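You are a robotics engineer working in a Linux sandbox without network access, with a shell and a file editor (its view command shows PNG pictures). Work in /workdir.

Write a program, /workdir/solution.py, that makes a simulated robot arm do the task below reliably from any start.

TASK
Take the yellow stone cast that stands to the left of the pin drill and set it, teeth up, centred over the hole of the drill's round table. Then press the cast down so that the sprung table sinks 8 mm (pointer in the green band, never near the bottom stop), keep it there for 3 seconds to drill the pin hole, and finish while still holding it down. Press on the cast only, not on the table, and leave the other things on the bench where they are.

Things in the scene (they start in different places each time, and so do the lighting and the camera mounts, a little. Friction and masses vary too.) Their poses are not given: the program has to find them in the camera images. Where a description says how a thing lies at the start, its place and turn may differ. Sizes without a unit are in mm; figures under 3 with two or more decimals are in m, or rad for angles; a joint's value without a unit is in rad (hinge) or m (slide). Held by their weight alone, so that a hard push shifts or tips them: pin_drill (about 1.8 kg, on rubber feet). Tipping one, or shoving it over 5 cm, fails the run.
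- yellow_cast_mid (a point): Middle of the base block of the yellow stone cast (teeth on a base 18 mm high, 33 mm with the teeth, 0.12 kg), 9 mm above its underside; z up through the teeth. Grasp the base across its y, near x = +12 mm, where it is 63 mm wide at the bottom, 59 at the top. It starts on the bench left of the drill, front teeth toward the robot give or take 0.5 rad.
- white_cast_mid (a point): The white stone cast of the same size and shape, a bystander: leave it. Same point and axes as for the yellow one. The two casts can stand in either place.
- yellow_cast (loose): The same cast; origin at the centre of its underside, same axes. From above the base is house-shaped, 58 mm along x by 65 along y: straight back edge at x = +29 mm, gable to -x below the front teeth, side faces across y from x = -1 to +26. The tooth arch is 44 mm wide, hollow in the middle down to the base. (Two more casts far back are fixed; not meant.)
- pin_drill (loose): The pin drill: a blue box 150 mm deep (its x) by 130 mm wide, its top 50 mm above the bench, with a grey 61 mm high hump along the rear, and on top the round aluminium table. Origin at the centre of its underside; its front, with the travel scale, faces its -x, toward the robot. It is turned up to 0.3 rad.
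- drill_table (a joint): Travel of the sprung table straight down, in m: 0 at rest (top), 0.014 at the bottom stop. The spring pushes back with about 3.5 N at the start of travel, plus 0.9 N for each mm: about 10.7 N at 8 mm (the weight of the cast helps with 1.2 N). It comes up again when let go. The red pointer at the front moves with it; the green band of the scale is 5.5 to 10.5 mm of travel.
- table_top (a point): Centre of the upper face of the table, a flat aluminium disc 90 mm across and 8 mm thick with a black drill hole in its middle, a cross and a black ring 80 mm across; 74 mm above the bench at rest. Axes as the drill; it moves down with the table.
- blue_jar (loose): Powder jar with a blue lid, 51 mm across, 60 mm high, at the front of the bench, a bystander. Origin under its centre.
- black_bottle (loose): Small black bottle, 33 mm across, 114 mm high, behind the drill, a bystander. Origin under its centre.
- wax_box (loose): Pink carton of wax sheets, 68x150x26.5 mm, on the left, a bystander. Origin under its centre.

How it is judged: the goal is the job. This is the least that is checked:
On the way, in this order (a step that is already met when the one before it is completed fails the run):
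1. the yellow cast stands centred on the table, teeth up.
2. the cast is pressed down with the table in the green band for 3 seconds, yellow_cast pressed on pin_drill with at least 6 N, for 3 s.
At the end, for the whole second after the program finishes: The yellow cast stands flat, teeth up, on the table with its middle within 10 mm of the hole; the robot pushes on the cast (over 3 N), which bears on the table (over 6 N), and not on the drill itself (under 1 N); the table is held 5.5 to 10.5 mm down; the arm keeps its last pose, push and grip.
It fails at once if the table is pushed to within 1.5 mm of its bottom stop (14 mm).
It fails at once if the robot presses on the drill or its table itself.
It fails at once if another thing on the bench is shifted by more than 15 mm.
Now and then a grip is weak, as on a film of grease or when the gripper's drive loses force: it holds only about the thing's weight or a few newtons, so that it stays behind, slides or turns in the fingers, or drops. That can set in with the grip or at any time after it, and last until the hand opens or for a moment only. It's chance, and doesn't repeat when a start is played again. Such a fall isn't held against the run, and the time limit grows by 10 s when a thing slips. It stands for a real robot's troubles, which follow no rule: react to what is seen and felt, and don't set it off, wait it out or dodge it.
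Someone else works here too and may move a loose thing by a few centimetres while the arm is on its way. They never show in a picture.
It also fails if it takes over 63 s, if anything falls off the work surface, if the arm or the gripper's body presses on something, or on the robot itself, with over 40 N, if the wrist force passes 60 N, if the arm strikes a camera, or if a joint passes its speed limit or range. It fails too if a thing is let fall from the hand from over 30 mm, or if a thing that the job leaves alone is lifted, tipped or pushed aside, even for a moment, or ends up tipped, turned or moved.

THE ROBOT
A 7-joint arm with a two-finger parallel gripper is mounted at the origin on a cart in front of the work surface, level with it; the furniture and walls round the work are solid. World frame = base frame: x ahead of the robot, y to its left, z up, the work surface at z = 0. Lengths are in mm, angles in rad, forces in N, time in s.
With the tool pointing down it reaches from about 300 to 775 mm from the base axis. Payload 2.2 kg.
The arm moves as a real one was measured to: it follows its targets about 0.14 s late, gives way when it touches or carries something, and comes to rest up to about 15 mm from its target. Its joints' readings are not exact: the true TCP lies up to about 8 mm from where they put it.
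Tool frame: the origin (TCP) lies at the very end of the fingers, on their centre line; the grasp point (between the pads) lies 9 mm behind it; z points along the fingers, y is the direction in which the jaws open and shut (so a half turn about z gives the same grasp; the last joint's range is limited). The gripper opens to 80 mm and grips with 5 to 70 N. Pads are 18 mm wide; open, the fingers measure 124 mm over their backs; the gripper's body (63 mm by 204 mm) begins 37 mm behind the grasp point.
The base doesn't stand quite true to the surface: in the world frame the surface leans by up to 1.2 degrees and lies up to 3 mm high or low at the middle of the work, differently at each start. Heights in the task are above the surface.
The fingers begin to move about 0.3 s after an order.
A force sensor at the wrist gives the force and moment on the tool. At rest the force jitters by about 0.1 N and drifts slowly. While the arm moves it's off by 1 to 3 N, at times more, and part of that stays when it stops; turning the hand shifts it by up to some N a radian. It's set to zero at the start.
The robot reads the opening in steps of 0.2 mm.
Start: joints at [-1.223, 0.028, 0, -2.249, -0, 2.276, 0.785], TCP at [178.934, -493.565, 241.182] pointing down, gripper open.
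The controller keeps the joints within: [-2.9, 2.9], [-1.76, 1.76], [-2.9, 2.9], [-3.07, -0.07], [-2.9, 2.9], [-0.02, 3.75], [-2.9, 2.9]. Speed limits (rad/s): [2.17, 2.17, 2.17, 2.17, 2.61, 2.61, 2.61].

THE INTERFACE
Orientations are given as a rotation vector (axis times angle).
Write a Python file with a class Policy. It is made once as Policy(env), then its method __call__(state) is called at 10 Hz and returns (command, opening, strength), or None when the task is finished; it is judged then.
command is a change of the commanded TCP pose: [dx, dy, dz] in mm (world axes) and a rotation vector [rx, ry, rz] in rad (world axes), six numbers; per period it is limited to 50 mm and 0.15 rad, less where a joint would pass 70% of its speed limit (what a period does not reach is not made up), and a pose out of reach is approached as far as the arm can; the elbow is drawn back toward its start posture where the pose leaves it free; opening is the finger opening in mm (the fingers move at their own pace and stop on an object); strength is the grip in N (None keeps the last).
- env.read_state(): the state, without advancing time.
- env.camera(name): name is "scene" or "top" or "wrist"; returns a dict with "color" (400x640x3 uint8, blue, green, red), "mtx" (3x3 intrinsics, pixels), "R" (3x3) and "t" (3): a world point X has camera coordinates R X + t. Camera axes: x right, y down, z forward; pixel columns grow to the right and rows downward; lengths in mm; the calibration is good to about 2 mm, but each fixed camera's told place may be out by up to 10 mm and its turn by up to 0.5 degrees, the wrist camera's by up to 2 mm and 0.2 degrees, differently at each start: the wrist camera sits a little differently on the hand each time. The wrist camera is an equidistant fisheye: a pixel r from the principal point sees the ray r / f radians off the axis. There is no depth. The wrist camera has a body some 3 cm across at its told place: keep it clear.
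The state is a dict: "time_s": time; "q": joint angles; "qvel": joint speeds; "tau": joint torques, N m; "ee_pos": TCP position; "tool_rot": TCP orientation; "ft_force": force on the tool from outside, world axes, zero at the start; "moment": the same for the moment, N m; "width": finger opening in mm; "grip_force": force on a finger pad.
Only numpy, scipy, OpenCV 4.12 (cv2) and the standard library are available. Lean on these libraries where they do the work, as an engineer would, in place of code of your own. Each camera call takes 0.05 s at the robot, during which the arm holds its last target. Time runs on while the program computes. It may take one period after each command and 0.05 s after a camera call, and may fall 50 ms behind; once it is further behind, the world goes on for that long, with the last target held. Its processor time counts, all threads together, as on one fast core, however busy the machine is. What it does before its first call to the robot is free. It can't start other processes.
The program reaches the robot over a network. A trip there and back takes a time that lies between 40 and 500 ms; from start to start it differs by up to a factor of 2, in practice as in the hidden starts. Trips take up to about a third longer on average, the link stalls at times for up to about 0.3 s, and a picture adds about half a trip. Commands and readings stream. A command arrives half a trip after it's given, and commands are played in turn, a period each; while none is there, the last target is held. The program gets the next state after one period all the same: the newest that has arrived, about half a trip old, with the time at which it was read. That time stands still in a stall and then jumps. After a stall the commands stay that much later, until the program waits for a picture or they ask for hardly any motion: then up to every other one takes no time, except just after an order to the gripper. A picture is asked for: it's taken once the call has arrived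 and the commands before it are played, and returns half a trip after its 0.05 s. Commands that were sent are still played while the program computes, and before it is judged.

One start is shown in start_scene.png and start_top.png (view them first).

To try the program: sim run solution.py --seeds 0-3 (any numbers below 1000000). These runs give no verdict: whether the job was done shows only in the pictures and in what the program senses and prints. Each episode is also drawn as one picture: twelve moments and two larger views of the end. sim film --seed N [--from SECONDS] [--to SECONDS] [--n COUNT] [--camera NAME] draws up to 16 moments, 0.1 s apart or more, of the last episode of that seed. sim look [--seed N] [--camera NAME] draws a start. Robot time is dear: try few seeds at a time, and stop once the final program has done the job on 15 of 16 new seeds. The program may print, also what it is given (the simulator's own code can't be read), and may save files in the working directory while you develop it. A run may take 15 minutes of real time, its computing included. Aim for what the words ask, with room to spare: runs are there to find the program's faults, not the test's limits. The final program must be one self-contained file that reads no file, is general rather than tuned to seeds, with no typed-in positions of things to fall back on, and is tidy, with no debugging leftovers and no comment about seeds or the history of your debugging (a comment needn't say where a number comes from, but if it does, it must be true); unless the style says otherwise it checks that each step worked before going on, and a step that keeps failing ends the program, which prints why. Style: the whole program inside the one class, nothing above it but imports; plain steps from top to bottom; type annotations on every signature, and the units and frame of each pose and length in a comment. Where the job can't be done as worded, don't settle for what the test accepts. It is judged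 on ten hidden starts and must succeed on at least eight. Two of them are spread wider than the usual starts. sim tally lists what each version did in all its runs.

View /workdir/start_scene.png

View /workdir/start_top.png

```bash
cd /workdir; ls -la; sim --help; sim run --help; sim look --help; sim film --help; nproc; python3 -c "import cv2,scipy,numpy;print(cv2.__version__,scipy.__version__,numpy.__version__)"
```

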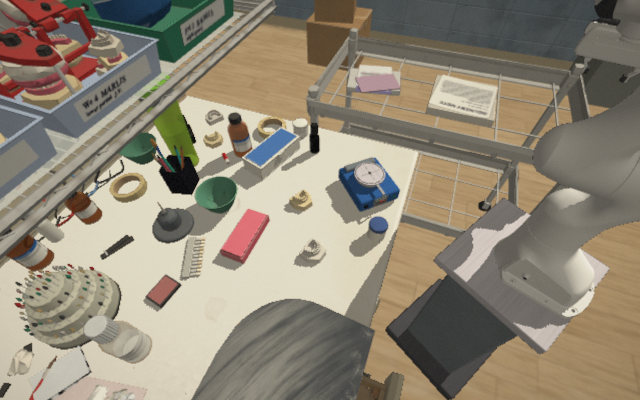

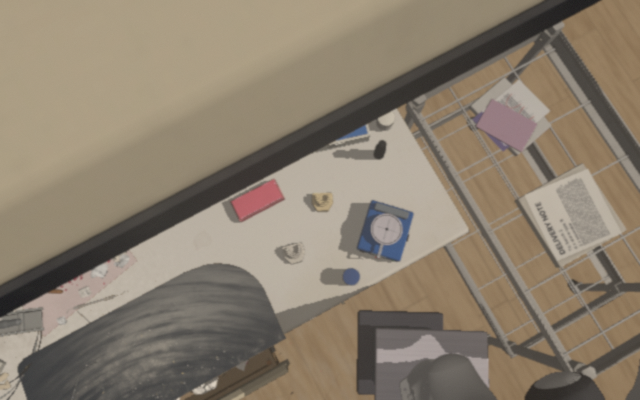

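```text
total 720
drwxr-xr-x  3 agent agent   4096 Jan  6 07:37 .
drwxr-xr-x 23 root  root    4096 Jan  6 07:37 ..
drwxr-xr-x  2 agent agent   4096 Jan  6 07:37 pics
-rw-r--r--  1 agent agent 405732 Jan  1  1970 start_scene.png
-rw-r--r--  1 agent agent 313249 Jan  1  1970 start_top.png
usage: sim [-h] {run,look,film,tally} ...

positional arguments:
  {run,look,film,tally}

options:
  -h, --help            show this help message and exit
usage: sim run [-h] [--seeds SEEDS] [--film] program

positional arguments:
  program

options:
  -h, --help     show this help message and exit
  --seeds SEEDS
  --film
usage: sim look [-h] [--seed SEED] [--camera CAMERA]

options:
  -h, --help       show this help message and exit
  --seed SEED
  --camera CAMERA
usage: sim film [-h] [--seed SEED] [--from START] [--to STOP] [--n N]
                [--camera CAMERA]

options:
  -h, --help       show this help message and exit
  --seed SEED
  --from START
  --to STOP
  --n N
  --camera CAMERA
4
4.12.0 1.16.1 2.3.5
```

```bash
cd /workdir; for s in 1 2 3; do sim look --seed $s --camera top; done; sim look --seed 1 --camera wrist; ls pics
cat > probe0.py <<'E'
import numpy as np, cv2, pickle
class Policy:
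    def __init__(s, env):
        s.env=env
    def __call__(s, st):
        print(st)
        d={}
        for n in ['scene','top','wrist']:
            c=s.env.camera(n); d[n]=c
            print(n,c['mtx'],c['R'],c['t'],-np.array(c['R']).T@c['t'], s.env.read_state()['time_s'])
        d['st']=st
        import time
        pickle.dump(d,open('data/p0_%d.pkl'%int(time.time()*1000),'wb'))
        return None
E
mkdir -p data; time sim run probe0.py --seeds 0-1; ls data
```

```text
picture: /workdir/pics/look_1.png
picture: /workdir/pics/look_2.png
picture: /workdir/pics/look_3.png
picture: /workdir/pics/look_4.png
look_1.png
look_2.png
look_3.png
look_4.png
seed 0: ran (1.82 s)
  peaks (forces smoothed over 0.04 s; joint_speed as a share of its limit): {'wrist_N': 0.06, 'joint_speed': 0.0}
  printed:
    {'time_s': 0.0, 'q': array([-1.22310133e+00,  2.87943600e-02,  1.33879667e-04, -2.24842143e+00,
           -1.08791463e-07,  2.27615192e+00,  7.85402658e-01]), 'qvel': array([-2.80475734e-03, -6.37598105e-04, -2.44715785e-03,  7.25025678e-04,
            1.49140260e-03,  4.85862859e-03, -4.02756535e-05]), 'tau': array([ -0.12302504, -29.14850675,  -0.06905604,  21.14687556,
             0.48551056,   2.34766906,  -0.052542  ]), 'ee_pos': array([ 178.94624311, -493.54855392,  240.69743504]), 'tool_rot': array([-2.57181914e+00,  1.80318950e+00,  1.36463712e-03]), 'ft_force': array([0., 0., 0.]), 'moment': array([-0.00419257, -0.00271191, -0.0063063 ]), 'grip_force': 0.0, 'width': 80.464}
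    scene [[314.85607949   0.         314.80795896]
     [  0.         314.85607949 202.21105672]
     [  0.           0.           1.        ]] [[-0.64196037 -0.76627744 -0.02656626]
     [-0.59811722  0.52215888 -0.60795222]
     [ 0.47973188 -0.37439149 -0.79352904]] [508.5895137  157.34742899 814.31494202] [ 29.95367714 612.43290185 755.35359244] 0.1333
    top [[471.0054746    0.         324.85750621]
     [  0.         471.0054746  207.30467404]
     [  0.           0.           1.        ]] [[-2.32285137e-04 -9.99879768e-01 -1.55047227e-02]
     [-9.90044888e-01  2.41226258e-03 -1.40731304e-01]
     [ 1.40751785e-01  1.53176816e-02 -9.89926413e-01]] [ 324.72453538  482.67674432 1319.62480853] [ 292.20752504  303.3075572  1379.293945  ] 0.3
    wrist [[309.70691629   0.         319.13972217]
     [  0.         309.70691629 201.73740439]
     [  0.           0.           1.        ]] [[-9.40039628e-01 -3.41065227e-01 -9.51997749e-05]
     [-3.20477412e-01  8.83200176e-01  3.42420322e-01]
     [-1.16703585e-01  3.21919182e-01 -9.39546866e-01]] [3.33949628e-01 4.49084259e+02 5.18502442e+02] [ 204.74638077 -563.43328005  333.38179901] 0.4833
seed 1: ran (1.89 s)
  peaks (forces smoothed over 0.04 s; joint_speed as a share of its limit): {'wrist_N': 0.04, 'joint_speed': 0.0}
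  printed:
    {'time_s': 0.0, 'q': array([-1.22309974e+00,  2.88017626e-02,  1.00346424e-04, -2.24842110e+00,
            3.88178124e-07,  2.27616109e+00,  7.85399269e-01]), 'qvel': array([-0.00239121, -0.00025014,  0.00292632,  0.00221461,  0.00167094,
            0.00174461,  0.00119484]), 'tau': array([  0.45925575, -29.26004215,   0.50568115,  21.10855776,
             0.49709724,   2.34512033,  -0.05342563]), 'ee_pos': array([ 178.93095292, -493.55565216,  240.69449645]), 'tool_rot': array([-2.57179449e+00,  1.80322757e+00,  1.36245149e-03]), 'ft_force': array([0., 0., 0.]), 'moment': array([ 0.00622312, -0.01423821,  0.00421252]), 'grip_force': 0.0, 'width': 80.464}
    scene [[314.85607949   0.         314.80795896]
     [  0.         314.85607949 202.21105672]
     [  0.           0.           1.        ]] [[-0.58948761 -0.80776452  0.00456423]
     [-0.6406511   0.46407567 -0.61171885]
     [ 0.49200663 -0.36352476 -0.79106208]] [549.88112954 202.27992322 800.20779691] [ 60.03142379 641.19662724 754.24270335] 0.15
    top [[471.0054746    0.         324.85750621]
     [  0.         471.0054746  207.30467404]
     [  0.           0.           1.        ]] [[-1.91193645e-02 -9.99812903e-01 -2.93402731e-03]
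     [-9.94747289e-01  1.93174845e-02 -1.00521967e-01]
     [ 1.00559837e-01  9.96699593e-04 -9.94930513e-01]] [ 320.85964405  439.48360434 1333.14801109] [ 309.24860928  310.98114646 1371.50880177] 0.35
    wrist [[309.70691629   0.         319.13972217]
     [  0.         309.70691629 201.73740439]
     [  0.           0.           1.        ]] [[-9.40050183e-01 -3.41036134e-01 -9.42122378e-05]
     [-3.20449842e-01  8.83210434e-01  3.42419667e-01]
     [-1.16694270e-01  3.21921861e-01 -9.39547105e-01]] [3.32457028e-01 4.49085908e+02 5.18502036e+02] [ 204.72825132 -563.44112025  333.38127104] 0.5417
2 run
p0_1799221073520.pkl
p0_1799221074149.pkl

real	0m3.703s
user	0m0.024s
sys	0m0.004s
```

```bash
cd /workdir; python3 -c "
import cv2,numpy as np
ims=[cv2.imread('pics/look_%d.png'%i) for i in (1,2,3,4)]
print([i.shape for i in ims])
cv2.imwrite('v.png',np.vstack([np.hstack(ims[:2]),np.hstack(ims[2:])]))"
```

View /workdir/v.png

```text
[(400, 640, 3), (400, 640, 3), (400, 640, 3), (400, 640, 3)]
```

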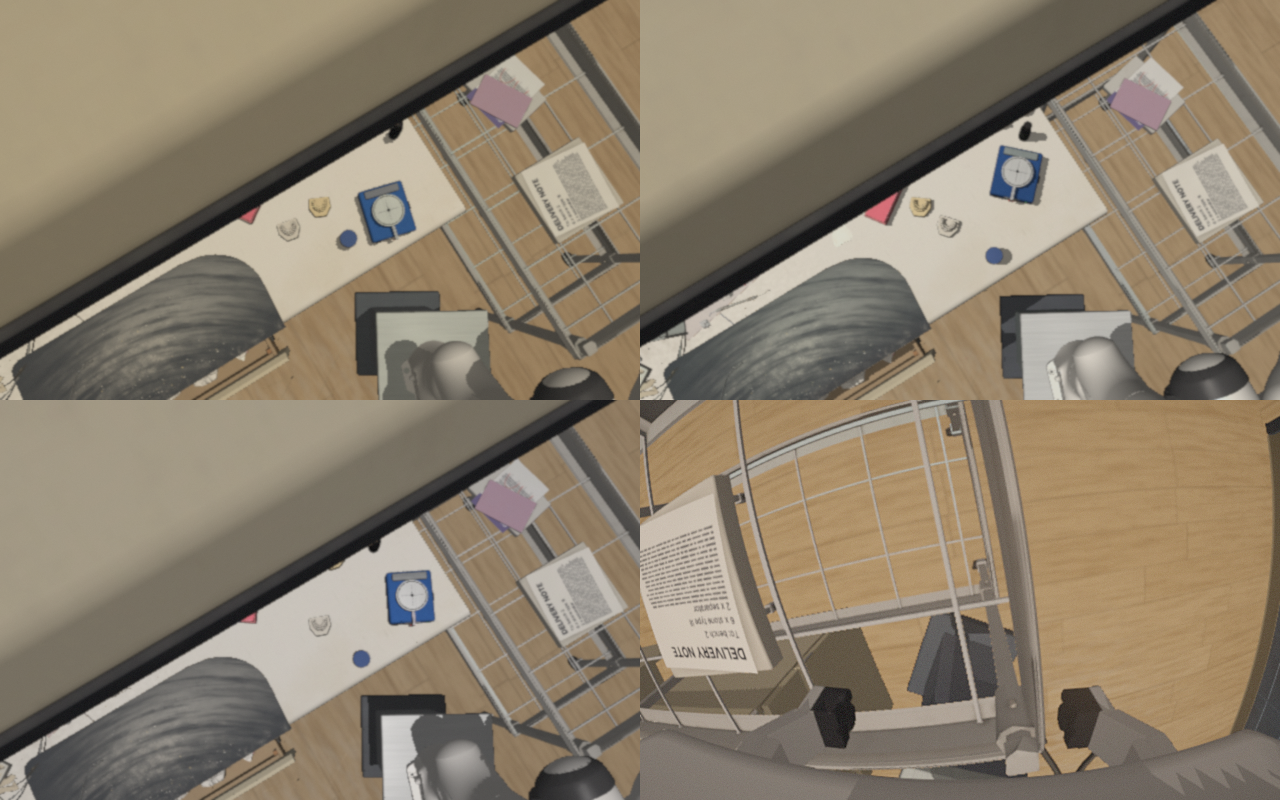

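```bash
cd /workdir; rm pics/*; for s in 1 2 3 4 5 6 7 8 9 10 11 12; do sim look --seed $s --camera scene; done | tail -2; ls pics; python3 -c "
import cv2,numpy as np,glob,os
fs=sorted(glob.glob('pics/look_*.png'),key=os.path.getmtime)
ims=[cv2.resize(cv2.imread(f)[70:330,160:460],None,fx=1.6,fy=1.6,interpolation=cv2.INTER_CUBIC) for f in fs]
cv2.imwrite('v.png',np.vstack([np.hstack(ims[i:i+4]) for i in (0,4,8)]))"
```

View /workdir/v.png

```text
picture: /workdir/pics/look_15.png
picture: /workdir/pics/look_16.png
look_10.png
look_11.png
look_12.png
look_13.png
look_14.png
look_15.png
look_16.png
look_5.png
look_6.png
look_7.png
look_8.png
look_9.png
```

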